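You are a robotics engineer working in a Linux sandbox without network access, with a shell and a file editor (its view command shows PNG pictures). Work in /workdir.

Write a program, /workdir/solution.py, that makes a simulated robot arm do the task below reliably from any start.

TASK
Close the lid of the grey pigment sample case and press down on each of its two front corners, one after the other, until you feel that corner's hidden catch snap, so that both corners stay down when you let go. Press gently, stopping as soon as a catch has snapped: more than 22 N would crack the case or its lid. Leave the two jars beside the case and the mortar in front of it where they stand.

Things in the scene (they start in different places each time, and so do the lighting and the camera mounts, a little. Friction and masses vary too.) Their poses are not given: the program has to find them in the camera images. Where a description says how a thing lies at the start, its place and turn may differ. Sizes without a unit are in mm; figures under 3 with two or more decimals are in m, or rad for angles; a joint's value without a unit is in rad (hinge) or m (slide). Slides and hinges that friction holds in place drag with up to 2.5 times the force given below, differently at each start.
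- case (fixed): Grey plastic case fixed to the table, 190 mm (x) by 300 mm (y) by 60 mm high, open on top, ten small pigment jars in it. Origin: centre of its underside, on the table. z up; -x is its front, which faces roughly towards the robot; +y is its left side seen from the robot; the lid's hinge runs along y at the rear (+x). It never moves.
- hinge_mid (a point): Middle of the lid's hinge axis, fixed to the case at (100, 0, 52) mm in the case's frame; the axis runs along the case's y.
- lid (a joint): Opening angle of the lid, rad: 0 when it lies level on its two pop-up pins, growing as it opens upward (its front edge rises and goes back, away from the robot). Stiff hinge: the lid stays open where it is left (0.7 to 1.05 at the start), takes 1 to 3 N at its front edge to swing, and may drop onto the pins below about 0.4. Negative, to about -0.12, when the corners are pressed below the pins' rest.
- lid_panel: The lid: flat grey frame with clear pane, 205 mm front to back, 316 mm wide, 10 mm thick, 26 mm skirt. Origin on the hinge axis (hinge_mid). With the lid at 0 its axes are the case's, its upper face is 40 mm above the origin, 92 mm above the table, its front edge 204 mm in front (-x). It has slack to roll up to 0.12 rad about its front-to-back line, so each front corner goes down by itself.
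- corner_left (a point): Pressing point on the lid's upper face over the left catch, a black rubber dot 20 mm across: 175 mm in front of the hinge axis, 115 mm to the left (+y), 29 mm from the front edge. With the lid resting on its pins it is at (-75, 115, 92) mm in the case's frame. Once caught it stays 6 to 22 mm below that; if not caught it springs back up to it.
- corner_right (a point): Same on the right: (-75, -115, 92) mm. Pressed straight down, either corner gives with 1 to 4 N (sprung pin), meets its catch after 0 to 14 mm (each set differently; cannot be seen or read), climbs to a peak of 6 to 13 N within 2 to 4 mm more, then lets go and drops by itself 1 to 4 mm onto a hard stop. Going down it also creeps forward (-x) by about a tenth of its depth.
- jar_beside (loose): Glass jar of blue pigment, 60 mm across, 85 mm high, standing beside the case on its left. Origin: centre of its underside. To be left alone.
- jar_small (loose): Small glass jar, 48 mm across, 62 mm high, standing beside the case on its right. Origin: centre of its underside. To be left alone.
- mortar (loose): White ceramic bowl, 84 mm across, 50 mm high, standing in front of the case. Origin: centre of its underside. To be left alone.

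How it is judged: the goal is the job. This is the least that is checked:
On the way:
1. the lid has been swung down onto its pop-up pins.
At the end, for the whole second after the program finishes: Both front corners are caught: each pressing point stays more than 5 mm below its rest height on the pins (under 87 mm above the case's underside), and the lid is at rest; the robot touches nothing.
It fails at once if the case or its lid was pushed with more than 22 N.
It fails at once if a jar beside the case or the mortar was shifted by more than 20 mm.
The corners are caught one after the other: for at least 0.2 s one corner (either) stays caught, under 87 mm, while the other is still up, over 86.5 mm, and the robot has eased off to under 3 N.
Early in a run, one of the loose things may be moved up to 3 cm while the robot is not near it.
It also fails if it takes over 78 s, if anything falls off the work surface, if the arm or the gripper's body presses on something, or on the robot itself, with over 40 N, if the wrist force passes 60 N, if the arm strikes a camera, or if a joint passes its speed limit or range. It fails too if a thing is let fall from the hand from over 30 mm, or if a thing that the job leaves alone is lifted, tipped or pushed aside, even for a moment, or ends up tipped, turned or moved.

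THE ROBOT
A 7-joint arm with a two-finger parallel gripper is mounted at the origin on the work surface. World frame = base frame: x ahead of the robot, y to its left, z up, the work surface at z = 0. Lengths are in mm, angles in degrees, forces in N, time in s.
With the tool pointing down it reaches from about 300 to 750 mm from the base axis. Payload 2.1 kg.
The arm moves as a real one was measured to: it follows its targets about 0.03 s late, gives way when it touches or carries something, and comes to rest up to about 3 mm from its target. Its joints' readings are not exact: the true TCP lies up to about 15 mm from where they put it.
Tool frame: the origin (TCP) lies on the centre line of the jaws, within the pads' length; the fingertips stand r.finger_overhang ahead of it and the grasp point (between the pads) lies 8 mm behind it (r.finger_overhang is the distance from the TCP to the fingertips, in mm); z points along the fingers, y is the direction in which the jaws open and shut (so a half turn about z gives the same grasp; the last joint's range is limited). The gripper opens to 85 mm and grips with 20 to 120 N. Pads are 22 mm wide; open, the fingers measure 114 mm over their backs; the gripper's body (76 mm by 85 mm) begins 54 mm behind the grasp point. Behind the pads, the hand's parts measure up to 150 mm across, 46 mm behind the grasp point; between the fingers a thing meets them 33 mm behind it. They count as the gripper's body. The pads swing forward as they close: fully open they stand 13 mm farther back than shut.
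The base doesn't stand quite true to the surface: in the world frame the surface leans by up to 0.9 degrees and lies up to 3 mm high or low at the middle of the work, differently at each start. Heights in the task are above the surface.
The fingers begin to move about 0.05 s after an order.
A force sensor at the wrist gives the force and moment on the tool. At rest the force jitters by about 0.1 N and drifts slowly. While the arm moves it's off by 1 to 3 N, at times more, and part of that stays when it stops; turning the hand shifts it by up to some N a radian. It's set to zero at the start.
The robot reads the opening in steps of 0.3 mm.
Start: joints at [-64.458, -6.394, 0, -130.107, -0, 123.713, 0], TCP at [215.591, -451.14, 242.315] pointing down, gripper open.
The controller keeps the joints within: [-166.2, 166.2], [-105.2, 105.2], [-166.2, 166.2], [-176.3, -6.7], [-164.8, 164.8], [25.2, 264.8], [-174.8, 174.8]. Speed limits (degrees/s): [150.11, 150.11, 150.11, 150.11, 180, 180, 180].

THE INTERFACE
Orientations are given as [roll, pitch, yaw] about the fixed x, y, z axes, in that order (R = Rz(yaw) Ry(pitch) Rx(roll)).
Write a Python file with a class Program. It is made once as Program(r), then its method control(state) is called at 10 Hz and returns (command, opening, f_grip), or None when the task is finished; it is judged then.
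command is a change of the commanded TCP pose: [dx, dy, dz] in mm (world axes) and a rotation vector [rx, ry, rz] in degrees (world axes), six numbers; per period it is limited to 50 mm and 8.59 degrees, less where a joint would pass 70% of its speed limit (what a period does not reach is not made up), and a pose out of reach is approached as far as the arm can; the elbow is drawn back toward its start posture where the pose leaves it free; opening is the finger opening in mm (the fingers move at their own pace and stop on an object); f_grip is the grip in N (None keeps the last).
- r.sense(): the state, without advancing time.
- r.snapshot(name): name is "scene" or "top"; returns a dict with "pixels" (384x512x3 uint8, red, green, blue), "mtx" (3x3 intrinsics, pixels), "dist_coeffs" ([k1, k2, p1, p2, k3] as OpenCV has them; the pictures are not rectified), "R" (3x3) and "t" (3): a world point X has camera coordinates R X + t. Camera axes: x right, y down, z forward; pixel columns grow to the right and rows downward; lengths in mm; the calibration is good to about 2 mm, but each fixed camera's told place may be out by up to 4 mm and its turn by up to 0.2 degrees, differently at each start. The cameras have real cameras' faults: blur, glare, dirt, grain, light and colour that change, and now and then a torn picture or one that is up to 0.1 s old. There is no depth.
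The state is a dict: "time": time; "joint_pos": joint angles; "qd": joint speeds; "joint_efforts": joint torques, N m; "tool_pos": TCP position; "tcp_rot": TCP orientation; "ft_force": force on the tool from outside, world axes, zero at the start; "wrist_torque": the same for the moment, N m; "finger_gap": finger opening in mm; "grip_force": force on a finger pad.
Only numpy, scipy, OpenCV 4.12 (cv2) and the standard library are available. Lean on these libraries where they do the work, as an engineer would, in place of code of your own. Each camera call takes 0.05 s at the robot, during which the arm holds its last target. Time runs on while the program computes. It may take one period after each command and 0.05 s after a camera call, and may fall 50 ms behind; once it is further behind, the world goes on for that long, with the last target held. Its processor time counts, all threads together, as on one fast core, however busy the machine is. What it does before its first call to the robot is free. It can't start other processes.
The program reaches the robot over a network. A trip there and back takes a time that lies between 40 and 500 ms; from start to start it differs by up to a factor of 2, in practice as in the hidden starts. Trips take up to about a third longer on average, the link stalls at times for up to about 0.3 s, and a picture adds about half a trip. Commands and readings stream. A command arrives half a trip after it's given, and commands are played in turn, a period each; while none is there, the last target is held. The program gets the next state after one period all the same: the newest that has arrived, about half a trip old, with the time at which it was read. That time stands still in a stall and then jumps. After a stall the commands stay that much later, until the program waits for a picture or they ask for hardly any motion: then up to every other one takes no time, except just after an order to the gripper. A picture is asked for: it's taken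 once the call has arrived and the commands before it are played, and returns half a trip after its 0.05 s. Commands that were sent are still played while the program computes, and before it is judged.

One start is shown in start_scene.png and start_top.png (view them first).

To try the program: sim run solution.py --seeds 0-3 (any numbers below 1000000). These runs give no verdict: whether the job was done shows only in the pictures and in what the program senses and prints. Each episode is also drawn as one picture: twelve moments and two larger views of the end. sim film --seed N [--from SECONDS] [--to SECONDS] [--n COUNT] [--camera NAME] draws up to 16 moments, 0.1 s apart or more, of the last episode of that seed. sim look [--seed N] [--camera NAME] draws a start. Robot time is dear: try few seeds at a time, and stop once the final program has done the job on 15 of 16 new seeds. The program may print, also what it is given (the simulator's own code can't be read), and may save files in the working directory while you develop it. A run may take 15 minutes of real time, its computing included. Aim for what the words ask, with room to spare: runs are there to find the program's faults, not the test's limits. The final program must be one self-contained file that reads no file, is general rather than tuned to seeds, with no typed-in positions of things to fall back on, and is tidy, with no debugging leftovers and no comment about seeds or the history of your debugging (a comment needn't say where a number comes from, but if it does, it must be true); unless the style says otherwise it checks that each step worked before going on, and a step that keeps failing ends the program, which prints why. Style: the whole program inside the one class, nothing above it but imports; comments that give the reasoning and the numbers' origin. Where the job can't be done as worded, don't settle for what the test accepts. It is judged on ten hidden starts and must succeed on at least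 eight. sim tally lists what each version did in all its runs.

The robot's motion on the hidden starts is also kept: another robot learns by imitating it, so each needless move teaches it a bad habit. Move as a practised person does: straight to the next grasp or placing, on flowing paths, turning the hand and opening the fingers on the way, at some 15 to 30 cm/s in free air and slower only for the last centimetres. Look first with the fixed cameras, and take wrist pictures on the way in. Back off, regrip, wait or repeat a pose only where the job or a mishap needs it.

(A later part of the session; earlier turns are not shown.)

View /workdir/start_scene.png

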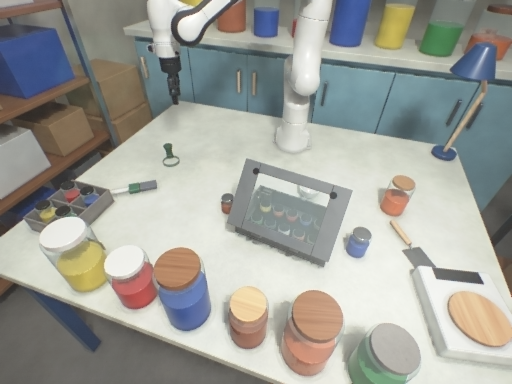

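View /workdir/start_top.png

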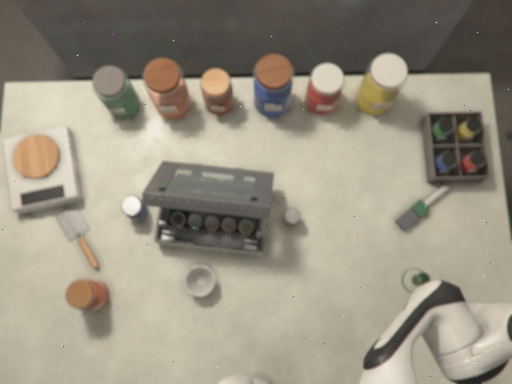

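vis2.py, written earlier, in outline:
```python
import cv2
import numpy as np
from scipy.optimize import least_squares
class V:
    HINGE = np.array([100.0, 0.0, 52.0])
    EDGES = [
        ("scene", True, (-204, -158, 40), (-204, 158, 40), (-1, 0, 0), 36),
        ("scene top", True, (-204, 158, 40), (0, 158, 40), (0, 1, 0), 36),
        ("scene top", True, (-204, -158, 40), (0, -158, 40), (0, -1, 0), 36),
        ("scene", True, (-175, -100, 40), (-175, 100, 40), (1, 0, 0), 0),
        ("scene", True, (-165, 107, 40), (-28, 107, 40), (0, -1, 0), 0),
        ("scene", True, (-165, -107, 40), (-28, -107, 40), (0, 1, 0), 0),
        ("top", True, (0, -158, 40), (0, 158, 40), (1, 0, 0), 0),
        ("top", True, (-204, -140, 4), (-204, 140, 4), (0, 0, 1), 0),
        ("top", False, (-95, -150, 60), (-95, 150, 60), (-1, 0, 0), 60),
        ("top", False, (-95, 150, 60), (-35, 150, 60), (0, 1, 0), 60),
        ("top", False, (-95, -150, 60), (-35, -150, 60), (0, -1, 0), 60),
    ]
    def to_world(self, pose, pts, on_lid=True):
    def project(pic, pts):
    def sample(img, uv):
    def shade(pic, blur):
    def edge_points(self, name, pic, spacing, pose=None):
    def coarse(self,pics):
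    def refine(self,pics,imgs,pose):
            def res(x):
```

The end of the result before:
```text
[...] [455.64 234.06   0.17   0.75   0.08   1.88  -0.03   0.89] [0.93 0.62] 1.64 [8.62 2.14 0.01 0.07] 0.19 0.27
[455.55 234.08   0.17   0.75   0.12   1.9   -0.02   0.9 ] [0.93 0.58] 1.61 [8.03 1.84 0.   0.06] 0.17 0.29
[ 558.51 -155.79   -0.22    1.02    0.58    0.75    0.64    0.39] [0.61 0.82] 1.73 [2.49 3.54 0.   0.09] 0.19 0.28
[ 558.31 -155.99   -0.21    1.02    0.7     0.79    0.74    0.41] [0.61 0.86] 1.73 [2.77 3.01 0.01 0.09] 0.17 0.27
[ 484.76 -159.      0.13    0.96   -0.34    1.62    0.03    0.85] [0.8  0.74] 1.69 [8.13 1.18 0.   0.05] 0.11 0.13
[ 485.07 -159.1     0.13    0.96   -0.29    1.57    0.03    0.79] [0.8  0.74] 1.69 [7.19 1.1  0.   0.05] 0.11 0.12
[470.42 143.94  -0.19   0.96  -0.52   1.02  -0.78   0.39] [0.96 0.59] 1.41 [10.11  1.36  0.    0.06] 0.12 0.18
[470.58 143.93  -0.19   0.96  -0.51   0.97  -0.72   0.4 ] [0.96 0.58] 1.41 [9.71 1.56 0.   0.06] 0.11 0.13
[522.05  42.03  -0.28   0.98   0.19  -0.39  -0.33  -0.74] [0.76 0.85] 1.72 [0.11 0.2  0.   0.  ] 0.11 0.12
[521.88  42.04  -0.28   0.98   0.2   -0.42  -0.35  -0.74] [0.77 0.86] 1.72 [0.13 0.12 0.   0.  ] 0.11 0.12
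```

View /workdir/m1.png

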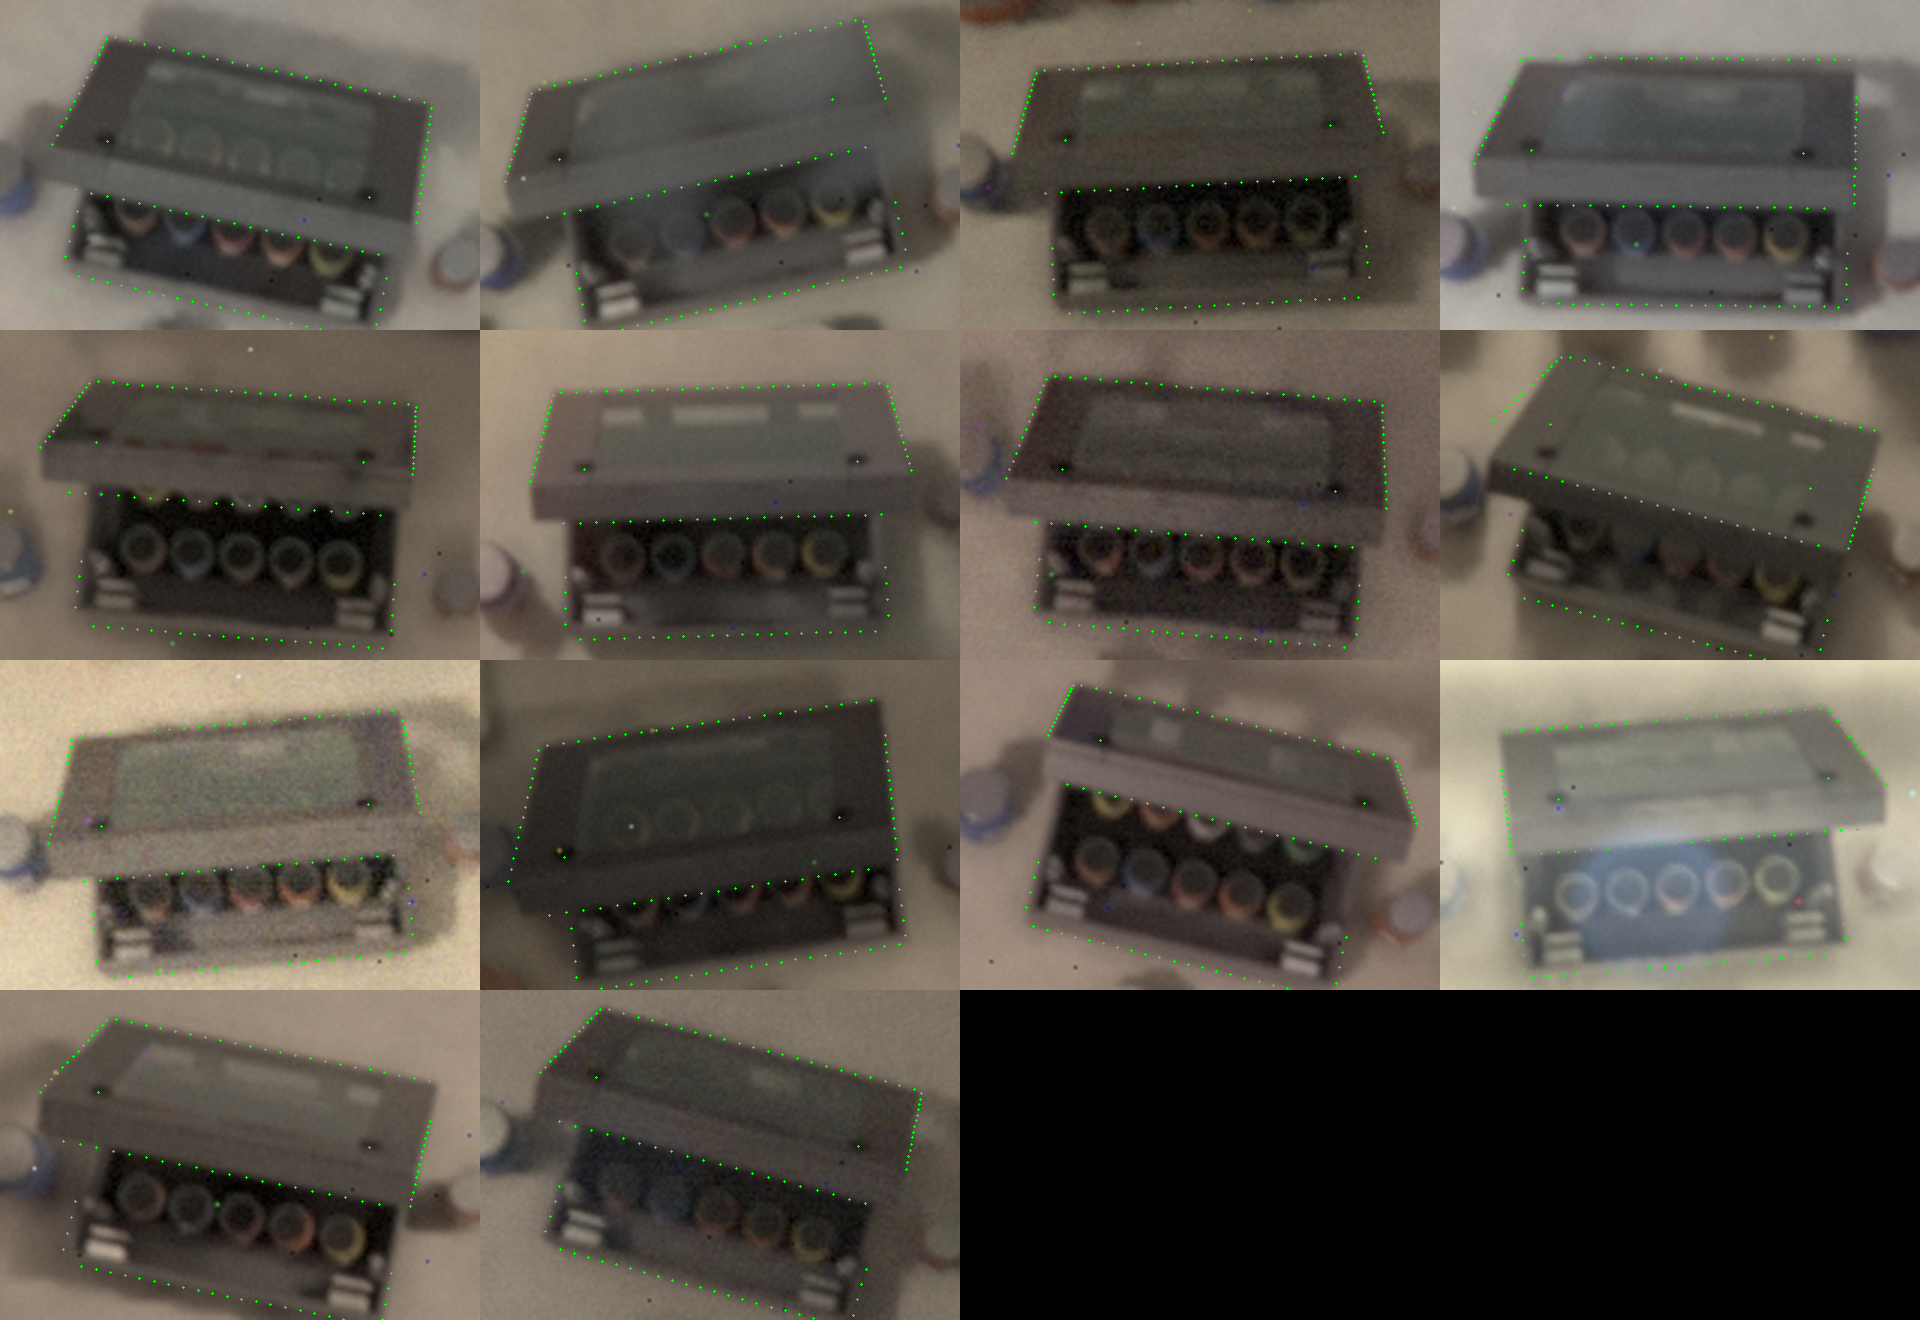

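```bash
cd /workdir; cat > vis3.py <<'E'
import cv2
import numpy as np
from scipy.optimize import least_squares
from vis2 import V as V0
class V(V0):
    EDGES = [e for e in V0.EDGES if e[4]!=(0,0,1)]
    ROLL=0
    def dots(self,pic,img,pose,shift):
        """centre of darkest blob near each expected dot"""
        ring=[(0,0,0)]+[(17*np.cos(a),17*np.sin(a),0) for a in np.arange(8)*np.pi/4]
        out=[]
        for side in (-1,1):
            uv=self.project(pic,self.to_world(pose,np.add(ring,(-175,115*side,40))))+shift
            g=np.stack(np.meshgrid(*[np.arange(-3,3.1,.25)]*2),-1).reshape(-1,1,2)
            v=self.sample(img,uv+g); c=np.sort(v[:,1:],1)[:,:4].mean(1)-v[:,0]
            k=c.argmax(); out.append((c[k],g[k,0]))
        return out
if __name__=='__main__':
  import glob,pickle,time
  np.set_printoptions(suppress=True,linewidth=200)
  v=V();T=[];T2=[]
  for f in sorted(glob.glob('data/g_*')):
    d=pickle.load(open(f,'rb'))
    for j in (0,):
        pics=dict(d['pics'][j:j+2]); t=time.time()
        C,S=v.coarse(pics); t1=time.time()
        imgs={n:v.shade(p,.8) for n,p in pics.items()}
        R=[v.refine(pics,imgs,c) for c in C[:4]]
        x,q=max(R,key=lambda r:sum(r[1]))
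        print(x.round(2),np.round(q,2),np.ptp([r[0][:4] for r in R],axis=0).round(2),[(float(round(c,2)),*g.tolist()) for i,n in enumerate(pics) for c,g in v.dots(pics[n],imgs[n],x[:4],x[4+2*i:6+2*i])])
E
OMP_NUM_THREADS=1 python3 vis3.py
```

```text
[549.13  -0.    -0.25   0.72  -1.7    1.75  -1.24   1.74] [0.79 0.66] [11.48  2.36  0.01  0.06] [(0.4699999988079071, -0.5, -0.25), (0.4099999964237213, -1.25, -0.25), (0.41999998688697815, 0.0, -1.25), (0.3799999952316284, 0.0, -1.75)]
[482.86 146.37   0.2    0.92   0.04  -2.28  -0.34  -1.31] [0.94 0.95] [0.17 0.1  0.   0.  ] [(0.699999988079071, -0.25, -0.5), (0.4699999988079071, -0.5, -1.0), (0.05000000074505806, 0.75, -0.25), (0.3199999928474426, -0.25, -1.0)]
[602.82  24.56  -0.03   0.84   0.7    0.8    0.35  -0.66] [0.93 0.71] [0.22 0.22 0.   0.  ] [(0.7300000190734863, 0.0, 0.5), (0.5799999833106995, -1.25, -0.5), (0.28999999165534973, 1.0, -2.0), (0.3199999928474426, 0.5, -3.0)]
[509.83 122.38  -0.1    0.82  -0.24  -0.7   -0.59  -0.51] [0.95 0.66] [0.19 0.09 0.   0.  ] [(0.75, -0.5, 1.0), (0.9300000071525574, -0.75, 0.5), (0.41999998688697815, 0.5, 0.0), (0.28999999165534973, 0.0, -2.5)]
[567.64 131.39   0.     0.92  -0.83   0.21  -0.58   0.49] [0.93 0.68] [0.18 0.13 0.   0.  ] [(0.36000001430511475, -0.25, -0.25), (0.5, -0.25, -0.25), (0.23000000417232513, 0.5, -3.0), (0.12999999523162842, 1.5, -3.0)]
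[481.86   8.56   0.05   0.91   0.48   0.87   0.4    0.36] [0.77 0.66] [0.24 0.17 0.   0.  ] [(0.8100000023841858, 0.0, 0.5), (0.800000011920929, -0.25, -0.25), (0.4000000059604645, -0.5, -0.75), (0.33000001311302185, 0.75, -1.25)]
[513.61  25.04  -0.07   0.81  -0.57   0.63  -0.24   0.71] [0.94 0.67] [0.44 0.1  0.   0.01] [(0.5799999833106995, -1.0, 0.25), (0.28999999165534973, 1.0, 0.5), (0.5099999904632568, 0.0, -3.0), (0.6600000262260437, 0.5, -3.0)]
[584.15 105.08  -0.15   0.71   0.75  -0.72   0.6   -0.71] [0.8  0.58] [ 7.28 34.71  0.01  0.1 ] [(0.7400000095367432, 0.0, 0.25), (0.7900000214576721, 0.5, -1.5), (0.550000011920929, -0.25, 0.0), (0.44999998807907104, 0.75, -1.25)]
[584.03  94.19   0.05   0.71   0.19   0.22   0.17   0.07] [0.93 0.84] [0.07 0.1  0.   0.  ] [(0.8199999928474426, 0.0, 0.0), (0.7699999809265137, 0.0, -0.5), (0.23999999463558197, -0.25, -3.0), (0.20000000298023224, -0.5, -3.0)]
[456.9  235.23   0.17   0.71   0.08   1.58   0.2    1.13] [0.91 0.61] [1.27 0.81 0.   0.02] [(0.8100000023841858, 0.25, -0.25), (0.7900000214576721, 0.5, 0.0), (0.49000000953674316, 0.25, -3.0), (0.5699999928474426, 0.75, -3.0)]
[ 563.59 -156.74   -0.21    0.99    0.21    3.84    0.66    2.09] [0.66 0.89] [4.6 0.7 0.  0. ] [(0.6700000166893005, -0.75, -3.0), (0.6899999976158142, -0.5, -2.5), (0.3199999928474426, 0.25, -2.25), (0.30000001192092896, 0.0, -2.25)]
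[ 484.77 -159.89    0.13    0.94   -0.37    1.56   -0.02    0.79] [0.83 0.67] [7.59 1.29 0.   0.05] [(0.6600000262260437, -0.75, 0.25), (0.6700000166893005, -0.5, -0.5), (0.1599999964237213, -1.25, -2.25), (0.17000000178813934, -1.25, -1.25)]
[472.06 144.35  -0.19   0.92  -0.98   0.92  -0.8    0.79] [0.96 0.54] [8.81 2.03 0.   0.04] [(0.4399999976158142, -0.5, -1.0), (0.5799999833106995, -0.75, 0.25), (0.33000001311302185, 1.0, -3.0), (0.3400000035762787, 1.0, -3.0)]
[523.53  42.18  -0.28   0.94  -0.41  -0.33  -0.61  -0.43] [0.77 0.92] [0.47 0.21 0.   0.  ] [(0.6299999952316284, -0.75, 0.25), (0.6100000143051147, -1.25, 0.5), (0.27000001072883606, 2.5, -2.25), (0.3100000023841858, 0.5, -3.0)]
```

```bash
cd /workdir; cat > cal.py <<'E'
import cv2,glob,pickle
import numpy as np
from scipy.optimize import least_squares
from vis3 import V
import vis2
np.set_printoptions(suppress=True,linewidth=220)
v=V(); ALL=vis2.V.EDGES+[("scene",True,(-28,-100,40),(-28,100,40),(-1,0,0),0),("top",True,(-204,-140,40),(-204,140,40),(1,0,0),0),("top",False,(-95,-150,60),(-95,150,60),(-1,0,0),0),("scene",False,(95,-150,0),(95,150,0),(1,0,0),0)]
prof={}
for f in sorted(glob.glob('data/g_*')):
    d=pickle.load(open(f,'rb')); pics=dict(d['pics'][:2])
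    for n,p in d['pics'][2:]: pics[n]=dict(p,pixels=((p['pixels'].astype(int)+pics[n]['pixels'])//2).astype(np.uint8))
    v.EDGES=V.EDGES
    C,S=v.coarse(pics); imgs={n:v.shade(p,.8) for n,p in pics.items()}
    x,q=max([v.refine(pics,imgs,c) for c in C[:4]],key=lambda r:sum(r[1]))
    D=np.array([(-175,-115,40),(-175,115,40)]); obs={}
    for i,n in enumerate(pics):
        sh=x[4+2*i:6+2*i]+[0,-2*i]
        obs[n]=v.project(pics[n],v.to_world(x[:4],D))+sh+np.array([g for c,g in v.dots(pics[n],imgs[n],x[:4],sh)])
    r=least_squares(lambda p:np.concatenate([(v.project(pics[n],v.to_world(p,D))-obs[n]).ravel() for n in pics]),x[:4],x_scale=[3,3,.015,.015])
    print(r.x.round(2),(r.x-x[:4]).round(2),r.fun.round(1))
    for n in pics:
        sh=-(v.project(pics[n],v.to_world(r.x,D))-obs[n]).mean(0)
        for e in ALL:
            if n not in e[0]: continue
            v.EDGES=[e]; P,T,N,L=v.edge_points(n,pics[n],7,r.x)
            s=np.arange(-20,20.1,.5)
            line=np.stack([v.project(pics[n],v.to_world(r.x,P+k*N,L))+sh for k in s],1)
            g=np.gradient(v.sample(imgs[n],line).mean(0)); prof.setdefault((n,e[2:5]),[]).append(s[g.argmax()])
for k,p in prof.items(): print(k,np.median(p),np.array(p))
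E
OMP_NUM_THREADS=1 python3 cal.py
```

```text
[557.13  -3.22  -0.25   0.68] [ 7.89 -3.18  0.   -0.04] [ 2.   0.1  2.1  0.2  1.7 -0.7  2.  -0.3]
[459.06 140.23   0.19   1.08] [-24.22  -6.44  -0.01   0.16] [-1.1 -0.4  0.8  0.5 -0.3 -0.1  0.2  0.4]
[602.73  23.84  -0.04   0.88] [-0.18 -0.89 -0.01  0.05] [-1.8 -0.9 -0.3  0.8 -1.1  0.3 -0.8  0.7]
[507.7  122.41  -0.12   0.86] [-2.15 -0.02 -0.02  0.03] [ 0.2 -0.6  0.7  0.6  0.2 -0.4  0.6  0.3]
[560.83 130.57   0.     1.01] [-6.82 -0.83 -0.    0.08] [-0.   0.1  0.9  0.   0.7  0.1  0.2 -0. ]
[488.59   8.57   0.05   0.88] [ 6.65  0.01 -0.   -0.03] [-0.7 -0.4 -0.5  0.4 -0.1 -0.  -0.9  0.3]
[516.11  25.14  -0.07   0.84] [ 2.34  0.22 -0.    0.03] [ 0.7 -0.  -0.8 -0.1  0.1 -0.3 -0.2  0.1]
[576.88 105.86  -0.15   0.77] [-6.91  0.81 -0.    0.06] [-1.1 -1.1 -0.8  1.  -0.6 -0.4 -1.2  0.6]
[580.88  94.5    0.05   0.8 ] [-2.8   0.2   0.01  0.08] [-0.9 -0.3  0.   0.4 -0.3  0.1 -0.4  0.3]
[464.17 235.72   0.17   0.7 ] [ 7.    0.42  0.   -0.01] [-0.6  0.1 -0.6 -0.1 -0.4  0.1 -0.7 -0.1]
[ 571.08 -160.2    -0.21    0.95] [ 7.43 -2.97 -0.   -0.03] [-0.1 -0.1 -0.3 -0.  -0.4 -0.1  0.   0.2]
[ 493.37 -158.24    0.14    0.91] [ 7.7   1.75  0.01 -0.02] [ 0.7  0.   0.9  0.1  0.5 -0.3  0.8 -0.2]
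[472.63 143.36  -0.2    0.95] [ 0.5  -1.11 -0.    0.03] [ 0.4  0.4  0.8 -0.2  0.7  0.2  0.4 -0.2]
[516.38  43.82  -0.28   1.02] [-7.    1.78 -0.01  0.08] [-0.3 -0.1  0.4 -0.  -0.7 -0.1  0.9  0.1]
('scene', ((-204, -158, 40), (-204, 158, 40), (-1, 0, 0))) -1.0 [ 0.  -5.  -2.   2.  -4.   1.5  0.  -1.  -1.  -0.5 -7.  -2.  -2.5 -0.5]
('scene', ((-204, 158, 40), (0, 158, 40), (0, 1, 0))) -1.0 [ -3.5   0.5  -0.5   0.5  -0.5   0.   -1.5  -1.   -2.   -1.  -14.5  -4.    0.  -10. ]
('scene', ((-204, -158, 40), (0, -158, 40), (0, -1, 0))) -2.0 [-4.  -1.5 -4.5 -2.5 -1.  -0.5 -0.5 -0.5 -2.5  0.5 -7.5 -3.5 -2.  -2. ]
('scene', ((-175, -100, 40), (-175, 100, 40), (1, 0, 0))) -0.5 [-0.5 -2.  -0.5 -2.5 -3.5  0.5 -1.   3.   0.5  1.  -2.5  0.   1.  -2. ]
('scene', ((-165, 107, 40), (-28, 107, 40), (0, -1, 0))) -1.25 [-4.  -2.  -1.5 -2.  -1.  -0.5 -1.   4.5  0.5  0.  -4.5 -3.  -2.5  0. ]
('scene', ((-165, -107, 40), (-28, -107, 40), (0, 1, 0))) 0.75 [ 5.  -1.   3.   0.5  0.   1.   0.   0.5 -1.  -2.5  8.5  3.   2.   2.5]
('scene', ((-28, -100, 40), (-28, 100, 40), (-1, 0, 0))) 0.0 [  0.   -6.    0.    1.5   0.  -20.   -0.5   1.5   0.   -1.    6.5   0.5   1.    0. ]
('scene', ((95, -150, 0), (95, 150, 0), (1, 0, 0))) 2.25 [-2.  19.   0.5  0.  18.  -3.5  1.5  6.5 15.   6.5 -8.5 -3.  20.   3. ]
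('top', ((-204, 158, 40), (0, 158, 40), (0, 1, 0))) -2.25 [-4.5  5.5  0.5 -1.5 -2.5 -0.5 -3.   1.5 -3.5 -2.  -4.  -3.  -4.5  0.5]
('top', ((-204, -158, 40), (0, -158, 40), (0, -1, 0))) -2.25 [-1.5 -2.  -4.  -2.5 -2.  -2.5 -2.  -2.  -2.  -3.  -3.5 -1.5 -2.5 -3. ]
('top', ((0, -158, 40), (0, 158, 40), (1, 0, 0))) -10.5 [-18.  -18.    0.5   7.5  14.  -16.  -10.5  19.5   3.  -17.5 -20.  -20.  -10.5  19. ]
('top', ((-204, -140, 4), (-204, 140, 4), (0, 0, 1))) -2.25 [ -2.   -2.   -2.5  -2.  -13.   -2.   -3.5 -19.5  -2.5  -2.5   0.5  -0.5  -2.5  -0.5]
('top', ((-95, -150, 60), (-95, 150, 60), (-1, 0, 0))) 0.25 [ -5.    4.5 -20.  -20.    5.5  16.5   0.5   7.  -19.5  -9.5 -18.5   6.   -6.    0.5  -5.  -20.   -2.5   7.5   0.5   5.5  -4.5   5.5   0.    6.   19.   20.   -9.5  -4. ]
('top', ((-95, 150, 60), (-35, 150, 60), (0, 1, 0))) -2.25 [ -3.5  -0.5   0.5   0.   -2.5  -5.   -2.   -1.   -3.5   0.   -6.5  -6.  -11.   -1.5]
('top', ((-95, -150, 60), (-35, -150, 60), (0, -1, 0))) -9.25 [ -5.5 -12.  -12.5 -11.5  -2.  -10.5  -3.  -12.  -10.   -8.  -10.    0.   -4.   -8.5]
('top', ((-204, -140, 40), (-204, 140, 40), (1, 0, 0))) -7.75 [ 20.   19.5 -12.5 -14.5  19.   -1.5  19.5  -6.5 -16.   -9.5 -15.5  20.   -9.  -18. ]
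```

```bash
cd /workdir; cat > vis4.py <<'E'
import cv2
import numpy as np
from scipy.optimize import least_squares
from vis2 import V as V0
class V(V0):
    EDGES = [
        ("scene", True, (-204, -158, 40), (-204, 158, 40), (-1, 0, 0), 36),
        ("scene top", True, (-204, 158, 40), (0, 158, 40), (0, 1, 0), 36),
        ("scene top", True, (-204, -158, 40), (0, -158, 40), (0, -1, 0), 36),
        ("scene", True, (-175, -100, 40), (-175, 100, 40), (1, 0, 0), 0),
        ("scene", True, (-28, -100, 40), (-28, 100, 40), (-1, 0, 0), 0),
        ("scene", True, (-165, 107, 40), (-28, 107, 40), (0, -1, 0), 0),
        ("scene", True, (-165, -107, 40), (-28, -107, 40), (0, 1, 0), 0),
        ("top", True, (0, -158, 40), (0, 158, 40), (0, 0, 1), 0),
        ("top", True, (-204, -140, 4), (-204, 140, 4), (0, 0, 1), 0),
        ("top", False, (-95, -150, 60), (-95, 150, 60), (-1, 0, 0), 60),
    ]
    DOTS=np.array([(-175,-115,40),(-175,115,40)],float)
    @staticmethod
    def shade(pic, blur):
        grey = cv2.cvtColor(pic["pixels"], cv2.COLOR_RGB2GRAY).astype(np.float32)
        return cv2.GaussianBlur(grey, (0, 0), blur)/(cv2.blur(grey,(61,61))+8)
    def find_dots(self,pic,img,pose,shift,reach):
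        turn=np.arange(8)*np.pi/4
        ring=np.vstack([np.zeros(3),17*np.c_[np.cos(turn),np.sin(turn),0*turn]])
        s=np.arange(-reach,reach+.1,.25)
        g=np.stack(np.meshgrid(s,s),-1).reshape(-1,1,2)
        out=[]
        for dot in self.DOTS:
            uv=self.project(pic,self.to_world(pose,ring+dot))+shift+g
            v=self.sample(img,uv); c=1-v[:,0]/np.sort(v[:,1:],1)[:,:3].mean(1)
            out.append((*uv[c.argmax(),0],c.max()))
        return np.array(out)
    def refine(self,pics,imgs,pose):
        x=np.r_[pose,np.zeros(4)]
        for reach in (7,4,2.5):
            found=[]
            for i,(name,pic) in enumerate(pics.items()):
                P,T,N,L=self.edge_points(name,pic,14,x[:4])
                uv,t,n=(self.project(pic,self.to_world(x[:4],Q,L)) for Q in (P,P+T,P+N))
                nrm=(t-uv)[:,::-1]*[1,-1]; nrm*=(np.sign((nrm*(n-uv)).sum(1))/np.linalg.norm(nrm,axis=1))[:,None]
                s=np.arange(-reach,reach+.1,.25); uv=uv+x[4+2*i:6+2*i]
                line=uv[:,None]+s[:,None]*nrm[:,None]
                g=self.sample(imgs[name],line+nrm[:,None]*.75)-self.sample(imgs[name],line-nrm[:,None]*.75)
                k=g.argmax(1); ok=(g.max(1)>.02)&(k>0)&(k<len(s)-1)
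                dots=self.find_dots(pic,imgs[name],x[:4],x[4+2*i:6+2*i],reach)
                seen=np.repeat(np.flatnonzero(dots[:,2]>.12),8)
                found.append((pic,np.vstack([P[ok],self.DOTS[seen]]),np.r_[L[ok],seen>=0],np.vstack([nrm[ok],np.tile(np.eye(2),(len(seen)//2,1))]),np.vstack([line[np.arange(len(k)),k][ok],dots[seen,:2]]),len(k)+16,dots[:,2]))
            def res(x):
                e=[((self.project(pic,self.to_world(x[:4],P,L))+x[4+2*i:6+2*i]-q)*nrm).sum(1) for i,(pic,P,L,nrm,q,_,_) in enumerate(found)]
                return np.concatenate(e)
            def full(x):
                e=res(x); return np.r_[np.sign(e)*.7*np.sqrt(np.log1p((e/.7)**2)),x[4:]*1.0]
            x=least_squares(full,x,x_scale=[3,3,.015,.015,1,1,1,1],max_nfev=8).x
        e=abs(res(x))<1; n0=len(found[0][1])
        return x,(e[:n0].sum()/found[0][5],e[n0:].sum()/found[1][5]),np.r_[found[0][6],found[1][6]]
if __name__=='__main__':
  import glob,pickle,time
  np.set_printoptions(suppress=True,linewidth=200)
  v=V();T=[];T2=[]
  for f in sorted(glob.glob('data/g_*')):
    d=pickle.load(open(f,'rb'))
    for j in (0,2):
        pics=dict(d['pics'][j:j+2]); t=time.time()
        C,S=v.coarse(pics); t1=time.time()
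        imgs={n:v.shade(p,.8) for n,p in pics.items()}
        R=[v.refine(pics,imgs,np.r_[C[0][:3],a]) for a in (.73,.87,1.01)]
        x,q,dc=max(R,key=lambda r:sum(r[1]))
        print(x.round(2),np.round(q,2),dc.round(2),S[0].round(2),np.round([[r[0][3],sum(r[1])] for r in R],2).tolist(),round(t1-t,2),round(time.time()-t1,2))
    for i,(name,TT) in enumerate((('scene',T2),('top',T))):
        tp=pics[name];c=v.project(tp,np.array([*x[:2]+[20,0],100.])).astype(int); im=cv2.resize(tp['pixels'][c[1]-55:c[1]+55,c[0]-80:c[0]+80,::-1],None,fx=3,fy=3,interpolation=cv2.INTER_CUBIC).copy()
        P,_,_,L=v.edge_points(name,tp,14,x[:4])
        for p in v.project(tp,v.to_world(x[:4],np.vstack([P,[[-175,115,40],[-175,-115,40]]]),np.r_[L,True,True]))+x[4+2*i:6+2*i]: cv2.circle(im,tuple(((p-c+[80,55]+.5)*3-.5).round().astype(int)),1,(0,255,0),-1)
        TT.append(im)
  for n,TT in (('m1',T),('m0',T2)):
    while len(TT)%4: TT.append(TT[0]*0)
    cv2.imwrite(n+'.png',np.vstack([np.hstack(TT[i:i+4]) for i in range(0,len(TT),4)]))
E
OMP_NUM_THREADS=1 python3 vis4.py
```

View /workdir/m1.png

View /workdir/m0.png

```text
[559.1   -2.62  -0.25   0.66  -1.27  -0.34  -1.21   0.11] [0.82 0.67] [0.41 0.34 0.38 0.34] 1.69 [[0.66, 1.49], [0.66, 1.4], [0.73, 1.06]] 0.18 0.24
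[559.11  -2.55  -0.25   0.66  -1.28  -0.31  -1.19   0.16] [0.77 0.65] [0.4  0.33 0.37 0.34] 1.69 [[0.66, 1.42], [0.66, 1.39], [0.74, 1.06]] 0.14 0.23
[482.95 145.98   0.2    0.93   0.08  -2.51  -0.46  -1.27] [0.91 0.93] [0.53 0.4  0.03 0.28] 1.41 [[0.76, 1.17], [0.94, 1.84], [0.93, 1.84]] 0.16 0.2
[482.2  146.21   0.2    0.94   0.02  -2.26  -0.48  -1.46] [0.96 0.93] [0.52 0.38 0.03 0.27] 1.41 [[0.78, 1.24], [0.94, 1.86], [0.94, 1.88]] 0.16 0.19
[601.81  23.66  -0.03   0.87   1.2    0.6    0.24  -1.14] [0.94 0.83] [0.55 0.46 0.27 0.28] 1.49 [[0.71, 1.26], [0.87, 1.76], [0.87, 1.77]] 0.17 0.21
[601.79  23.78  -0.04   0.87   1.2    0.59   0.26  -1.15] [0.94 0.79] [0.55 0.46 0.26 0.27] 1.49 [[0.87, 1.69], [0.87, 1.73], [0.87, 1.73]] 0.16 0.2
[510.53 122.58  -0.11   0.83  -0.15  -0.85  -0.46  -0.5 ] [0.93 0.66] [0.57 0.63 0.34 0.24] 1.73 [[0.83, 1.59], [0.83, 1.58], [0.83, 1.57]] 0.16 0.2
[510.26 122.89  -0.11   0.84  -0.18  -0.9   -0.32  -0.36] [0.95 0.67] [0.6  0.55 0.34 0.23] 1.73 [[0.84, 1.6], [0.83, 1.61], [0.84, 1.62]] 0.16 0.2
[565.23 130.04   0.01   0.97  -0.4   -0.65  -0.5   -0.36] [0.82 0.65] [0.3  0.41 0.3  0.18] 1.71 [[0.73, 1.08], [0.96, 1.41], [0.97, 1.48]] 0.16 0.2
[565.   130.6    0.01   0.96  -0.46  -0.46  -0.47  -0.37] [0.82 0.64] [0.3  0.42 0.3  0.18] 1.71 [[0.73, 1.21], [0.97, 1.46], [0.96, 1.47]] 0.16 0.2
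[481.25   8.21   0.05   0.92   0.62   0.86   0.26  -0.03] [0.72 0.77] [0.59 0.58 0.35 0.29] 0.95 [[0.92, 1.49], [0.92, 1.48], [1.09, 0.91]] 0.16 0.2
[481.53   8.28   0.05   0.92   0.57   0.82   0.34   0.02] [0.72 0.76] [0.59 0.57 0.34 0.29] 0.95 [[0.77, 1.08], [0.92, 1.48], [1.09, 0.88]] 0.16 0.19
[512.66  25.61  -0.07   0.86  -0.29   0.42  -0.08   0.52] [0.96 0.74] [0.46 0.25 0.45 0.55] 1.71 [[0.86, 1.66], [0.86, 1.66], [0.86, 1.69]] 0.16 0.2
[512.84  24.96  -0.07   0.86  -0.09   0.45   0.11   0.53] [0.96 0.76] [0.44 0.26 0.54 0.59] 1.7 [[0.85, 1.69], [0.86, 1.71], [0.86, 1.7]] 0.16 0.2
[583.54 104.68  -0.15   0.72   1.12  -0.81   0.76  -1.52] [0.73 0.61] [0.57 0.59 0.45 0.39] 1.03 [[0.72, 1.34], [0.88, 1.09], [0.97, 0.83]] 0.16 0.2
[583.98 104.84  -0.16   0.71   1.08  -0.86   0.8   -1.45] [0.74 0.53] [0.57 0.59 0.44 0.39] 1.03 [[0.71, 1.27], [0.89, 1.06], [1.0, 0.62]] 0.16 0.2
[580.51  93.46   0.04   0.79   0.45   0.47  -0.28  -0.99] [0.96 0.83] [0.59 0.56 0.34 0.35] 1.44 [[0.79, 1.74], [0.79, 1.79], [1.02, 0.99]] 0.16 0.2
[580.81  93.82   0.04   0.79   0.45   0.38  -0.17  -0.8 ] [0.93 0.87] [0.59 0.56 0.42 0.32] 1.45 [[0.79, 1.8], [0.79, 1.77], [1.0, 0.99]] 0.16 0.2
[456.28 232.93   0.17   0.76   0.38   1.78   0.06   0.83] [0.95 0.73] [0.58 0.57 0.44 0.48] 1.51 [[0.76, 1.68], [0.76, 1.66], [0.96, 1.04]] 0.16 0.2
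[456.06 232.82   0.18   0.76   0.42   1.82   0.04   0.74] [0.95 0.75] [0.58 0.57 0.46 0.5 ] 1.51 [[0.76, 1.69], [0.76, 1.68], [0.96, 1.02]] 0.16 0.2
[ 558.4  -156.45   -0.21    1.03    0.61    0.93    0.59    0.33] [0.73 0.94] [0.55 0.55 0.27 0.24] 1.64 [[0.75, 0.74], [0.98, 1.23], [1.03, 1.68]] 0.16 0.2
[ 558.52 -156.66   -0.21    1.03    0.72    0.88    0.68    0.41] [0.76 0.92] [0.52 0.59 0.25 0.27] 1.64 [[0.72, 0.69], [0.98, 1.26], [1.03, 1.67]] 0.16 0.2
[ 490.31 -158.42    0.14    0.92   -0.36    0.62   -0.35   -0.14] [0.87 0.69] [0.54 0.53 0.15 0.17] 1.61 [[0.79, 1.25], [0.92, 1.52], [0.92, 1.56]] 0.16 0.2
[ 487.97 -159.      0.14    0.94   -0.35    0.96   -0.31    0.18] [0.88 0.63] [0.54 0.53 0.15 0.16] 1.58 [[0.79, 1.26], [0.94, 1.5], [0.93, 1.5]] 0.16 0.2
[469.94 143.28  -0.19   0.96  -0.33   0.83  -0.58   0.18] [0.94 0.69] [0.37 0.46 0.27 0.3 ] 1.27 [[0.65, 0.99], [0.81, 1.21], [0.96, 1.63]] 0.16 0.2
[469.82 143.27  -0.19   0.96  -0.29   0.85  -0.57   0.13] [0.91 0.68] [0.37 0.46 0.26 0.29] 1.26 [[0.66, 0.95], [0.85, 1.19], [0.96, 1.59]] 0.16 0.2
[521.33  42.07  -0.28   0.98   0.21  -0.48  -0.42  -0.98] [0.86 0.91] [0.5  0.48 0.24 0.27] 1.7 [[0.85, 1.26], [0.98, 1.75], [0.98, 1.76]] 0.16 0.2
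[521.38  41.54  -0.28   0.98   0.37  -0.49  -0.35  -0.98] [0.85 0.91] [0.52 0.47 0.26 0.26] 1.7 [[0.82, 1.21], [0.98, 1.74], [0.98, 1.75]] 0.16 0.21
```

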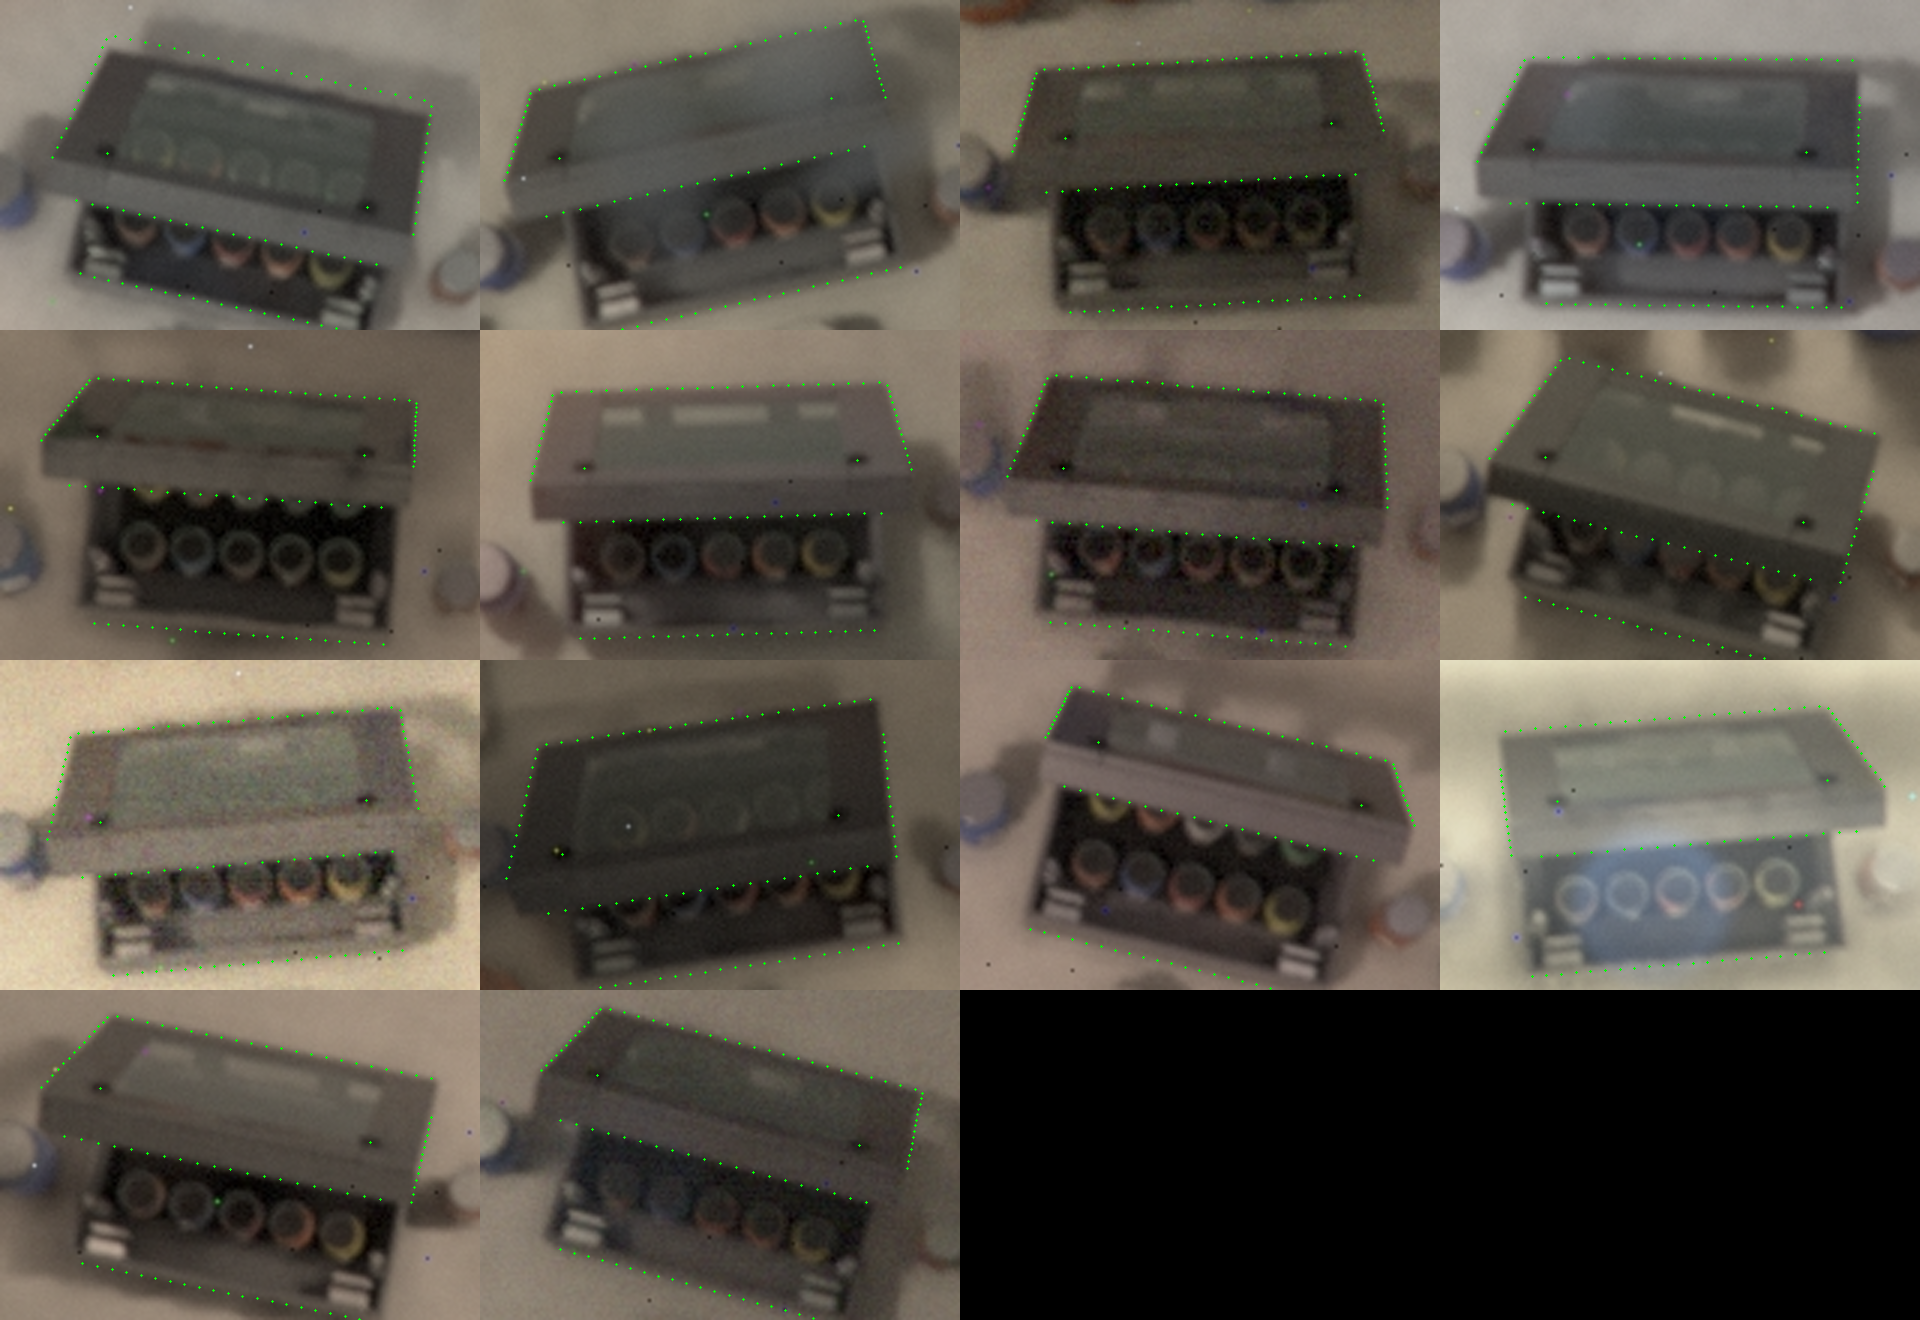

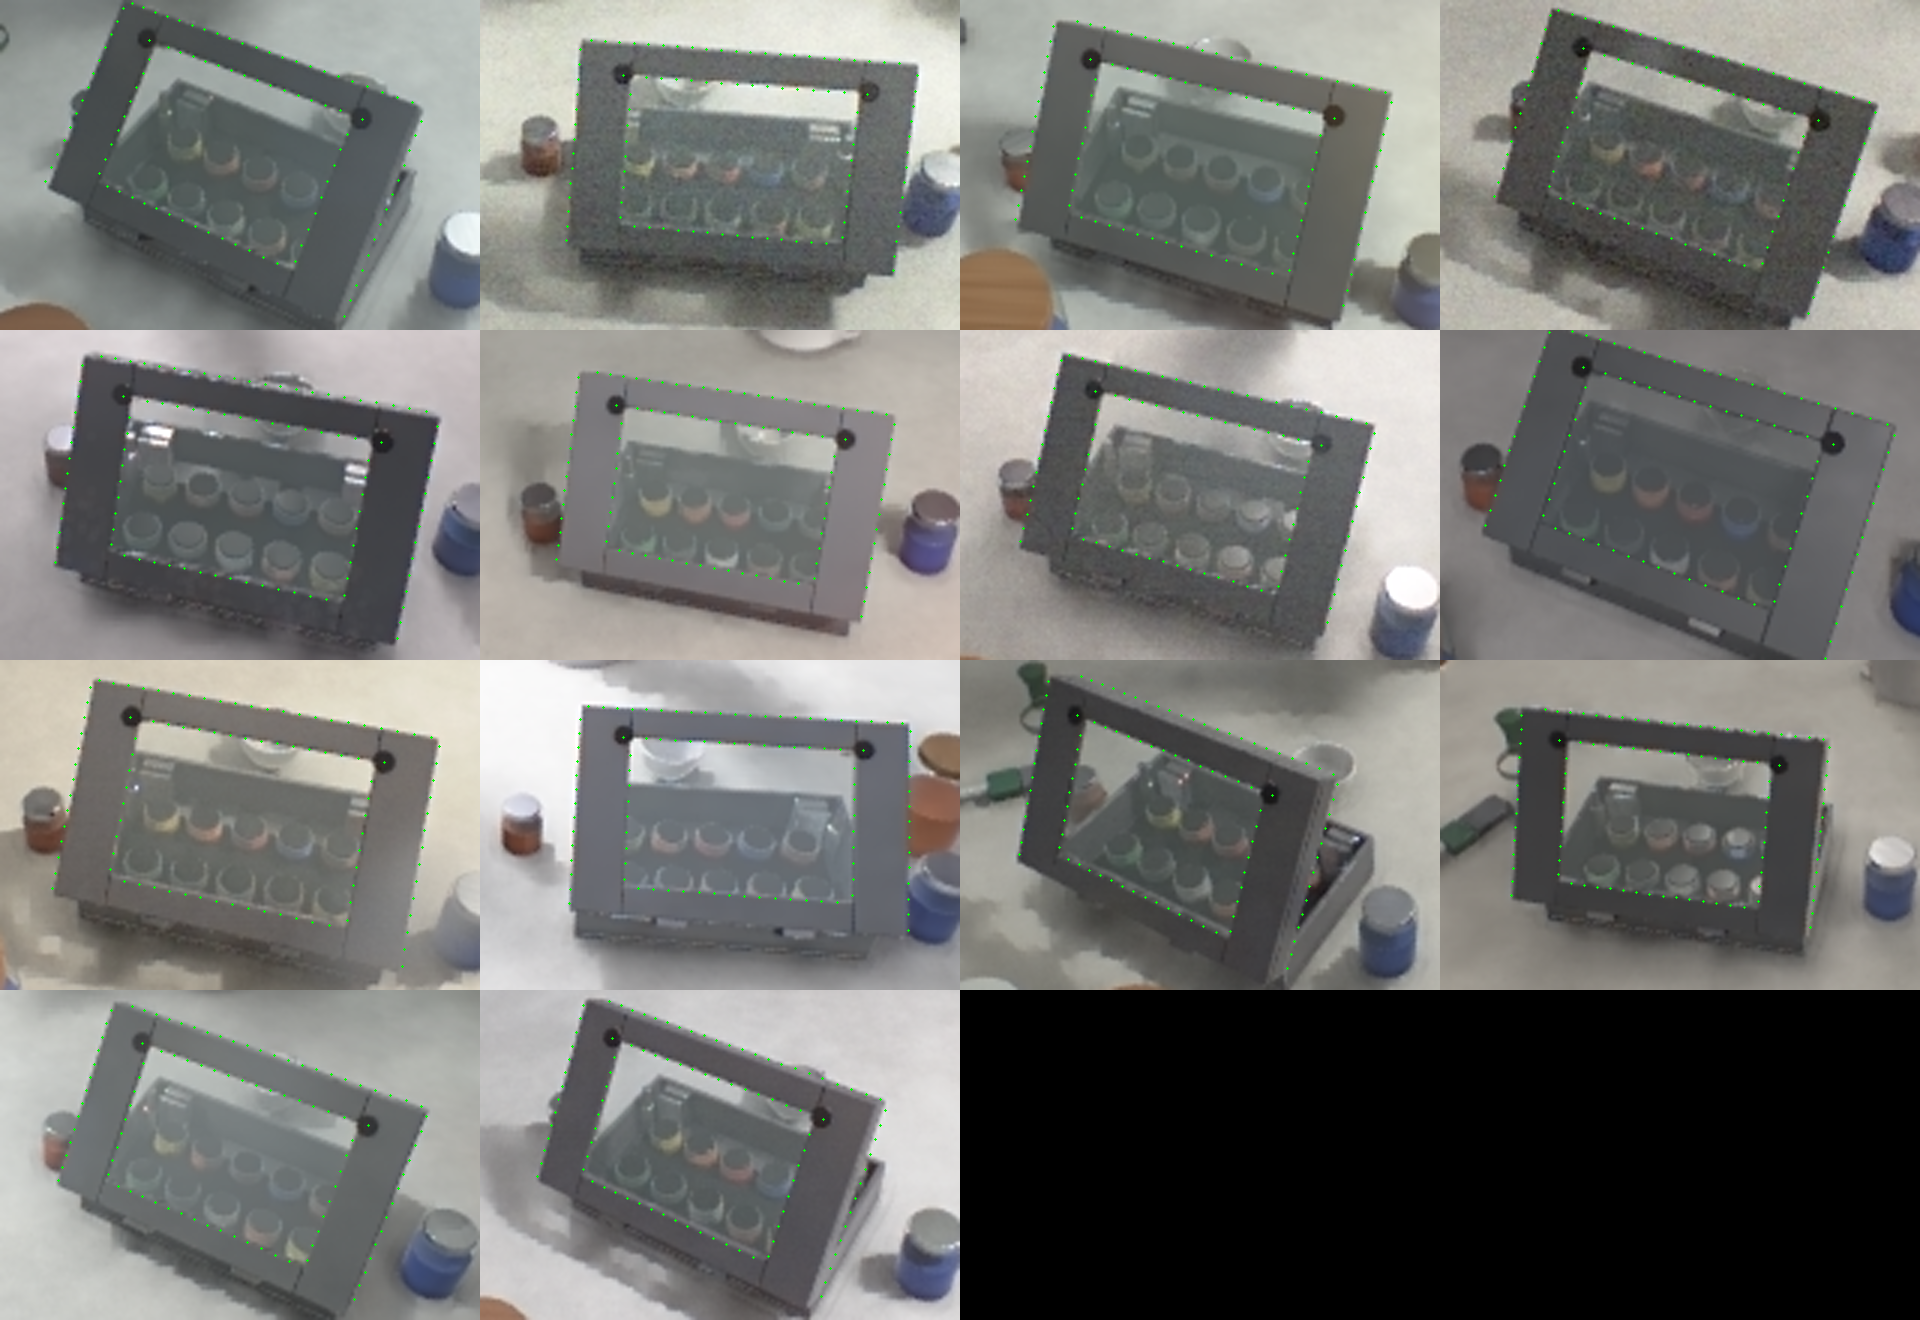

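```bash
cd /workdir; cat > mkexp.py <<'E'
import re
a=open('vis2.py').read().split("if __name__")[0].replace('class V:','class V0:')
b=open('vis4.py').read().split("if __name__")[0].split('import V as V0')[1]
open('exp1.py','w').write(a+b+'''
import pickle,time
from scipy.spatial.transform import Rotation as Ro
from scipy.interpolate import CubicSpline
class Program(V):
    def __init__(s,r):
        s.r=r; s.log=[]; s.pics=[]; s.gen=s.run(); s.ph='start'
    def control(s,st):
        s.st=st
        c=next(s.gen,None)
        s.log.append((s.ph,st,s.cmd.copy()))
        if c is None: pickle.dump((s.log,s.pics,s.pose),open('data/e_%d.pkl'%time.time_ns(),'wb'))
        return c
    def go(s,p,dyaw=0):
        d=p-s.cmd; s.cmd=np.array(p,float); return [*d,0,0,dyaw],0,20
    def line(s,p,T,dyaw=0):
        a=s.cmd.copy();n=int(T*10); u=np.linspace(0,1,n+1); u=u*u*(3-2*u)
        for i in range(n): yield s.go(a+(p-a)*u[i+1],dyaw*(u[i+1]-u[i]))
    def tip(s,ang,y,lift=0):
        p=s.to_world(np.r_[s.pose[:3],ang],[(-175,y,40+lift)])[0]
        return p+[0,0,11]+ np.array([np.cos(s.pose[2]),np.sin(s.pose[2]),0])*11*np.clip(ang/.5,0,1)
    def snap(s):
        s.pics.append((s.ph,s.r.sense(),{n:s.r.snapshot(n) for n in ('scene','top')}))
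    def run(s):
        s.cmd=np.array(s.st['tool_pos'])
        s.snap(); pics=s.pics[0][2]
        C,S=s.coarse(pics); imgs={n:s.shade(p,.8) for n,p in pics.items()}
        x,q,dc=max([s.refine(pics,imgs,np.r_[C[0][:3],a]) for a in (.73,.87,1.01)],key=lambda r:sum(r[1]))
        s.pose=x[:4]; print(x,q); A=x[3]
        s.ph='fly'
        p=s.tip(A,-115,30); hi=p.copy(); hi[2]+=50
        yield from s.line(s.cmd+[0,0,hi[2]-s.cmd[2]],.6)
        yield from s.line(hi,3,np.degrees(x[2])-s.st['tcp_rot'][2])
        yield from s.line(p,.6)
        for i in range(5): yield s.go(s.cmd)
        s.snap()
        s.ph='swing'
        yield from s.line(s.tip(A,-115),1)
        for a in np.arange(A,.12,-.04): yield s.go(s.tip(a,-115))
        for y in (-115,115):
            s.ph='hover'
            yield from s.line(s.tip(0,y,22),1.5 if y>0 else .3)
            for i in range(8): yield s.go(s.cmd)
            s.snap()
            f0=s.st['ft_force'][2]
            s.ph='press%d'%y
            while s.st['ft_force'][2]-f0<15 and s.cmd[2]>55: yield s.go(s.cmd+[0,0,-.6])
            s.ph='hold'
            for i in range(4): yield s.go(s.cmd)
            s.snap()
            s.ph='up'
            for i in range(15): yield s.go(s.cmd+[0,0,1.5])
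            yield from s.line(s.tip(0,y,25),.5)
        for i in range(5): yield s.go(s.cmd)
        s.snap()
''')
E
python3 mkexp.py; sim run exp1.py --seeds 0-1; python3 -c "import matplotlib; print(matplotlib.__version__)"; ls pics
```

```text
seed 0: ran (32.52 s, 0.17 s of it while the program computed)
  peaks (forces smoothed over 0.04 s; joint_speed as a share of its limit): {'wrist_N': 18.35, 'joint_speed': 0.17}
  printed:
    [ 4.82951499e+02  1.45980875e+02  1.95981282e-01  9.34984941e-01
      8.18975451e-02 -2.50613177e+00 -4.63251760e-01 -1.27018072e+00] (np.float64(0.9107142857142857), np.float64(0.9252336448598131))
seed 1: ran (30.2 s, 0.12 s of it while the program computed)
  peaks (forces smoothed over 0.04 s; joint_speed as a share of its limit): {'wrist_N': 17.25, 'joint_speed': 0.15}
  printed:
    [ 5.59103210e+02 -2.61797071e+00 -2.51976980e-01  6.58292167e-01
     -1.27476097e+00 -3.41496056e-01 -1.20809081e+00  1.12328965e-01] (np.float64(0.8214285714285714), np.float64(0.6728971962616822))
seed 0 drawn, picture: /workdir/pics/film_16_0.png
seed 1 drawn, picture: /workdir/pics/film_16_1.png
2 run
film_16_0.png
film_16_1.png
look_1.png
look_2.png
Traceback (most recent call last):
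  File "<string>", line 1, in <module>
    import matplotlib; print(matplotlib.__version__)
    ^^^^^^^^^^^^^^^^^
ModuleNotFoundError: No module named 'matplotlib'
```

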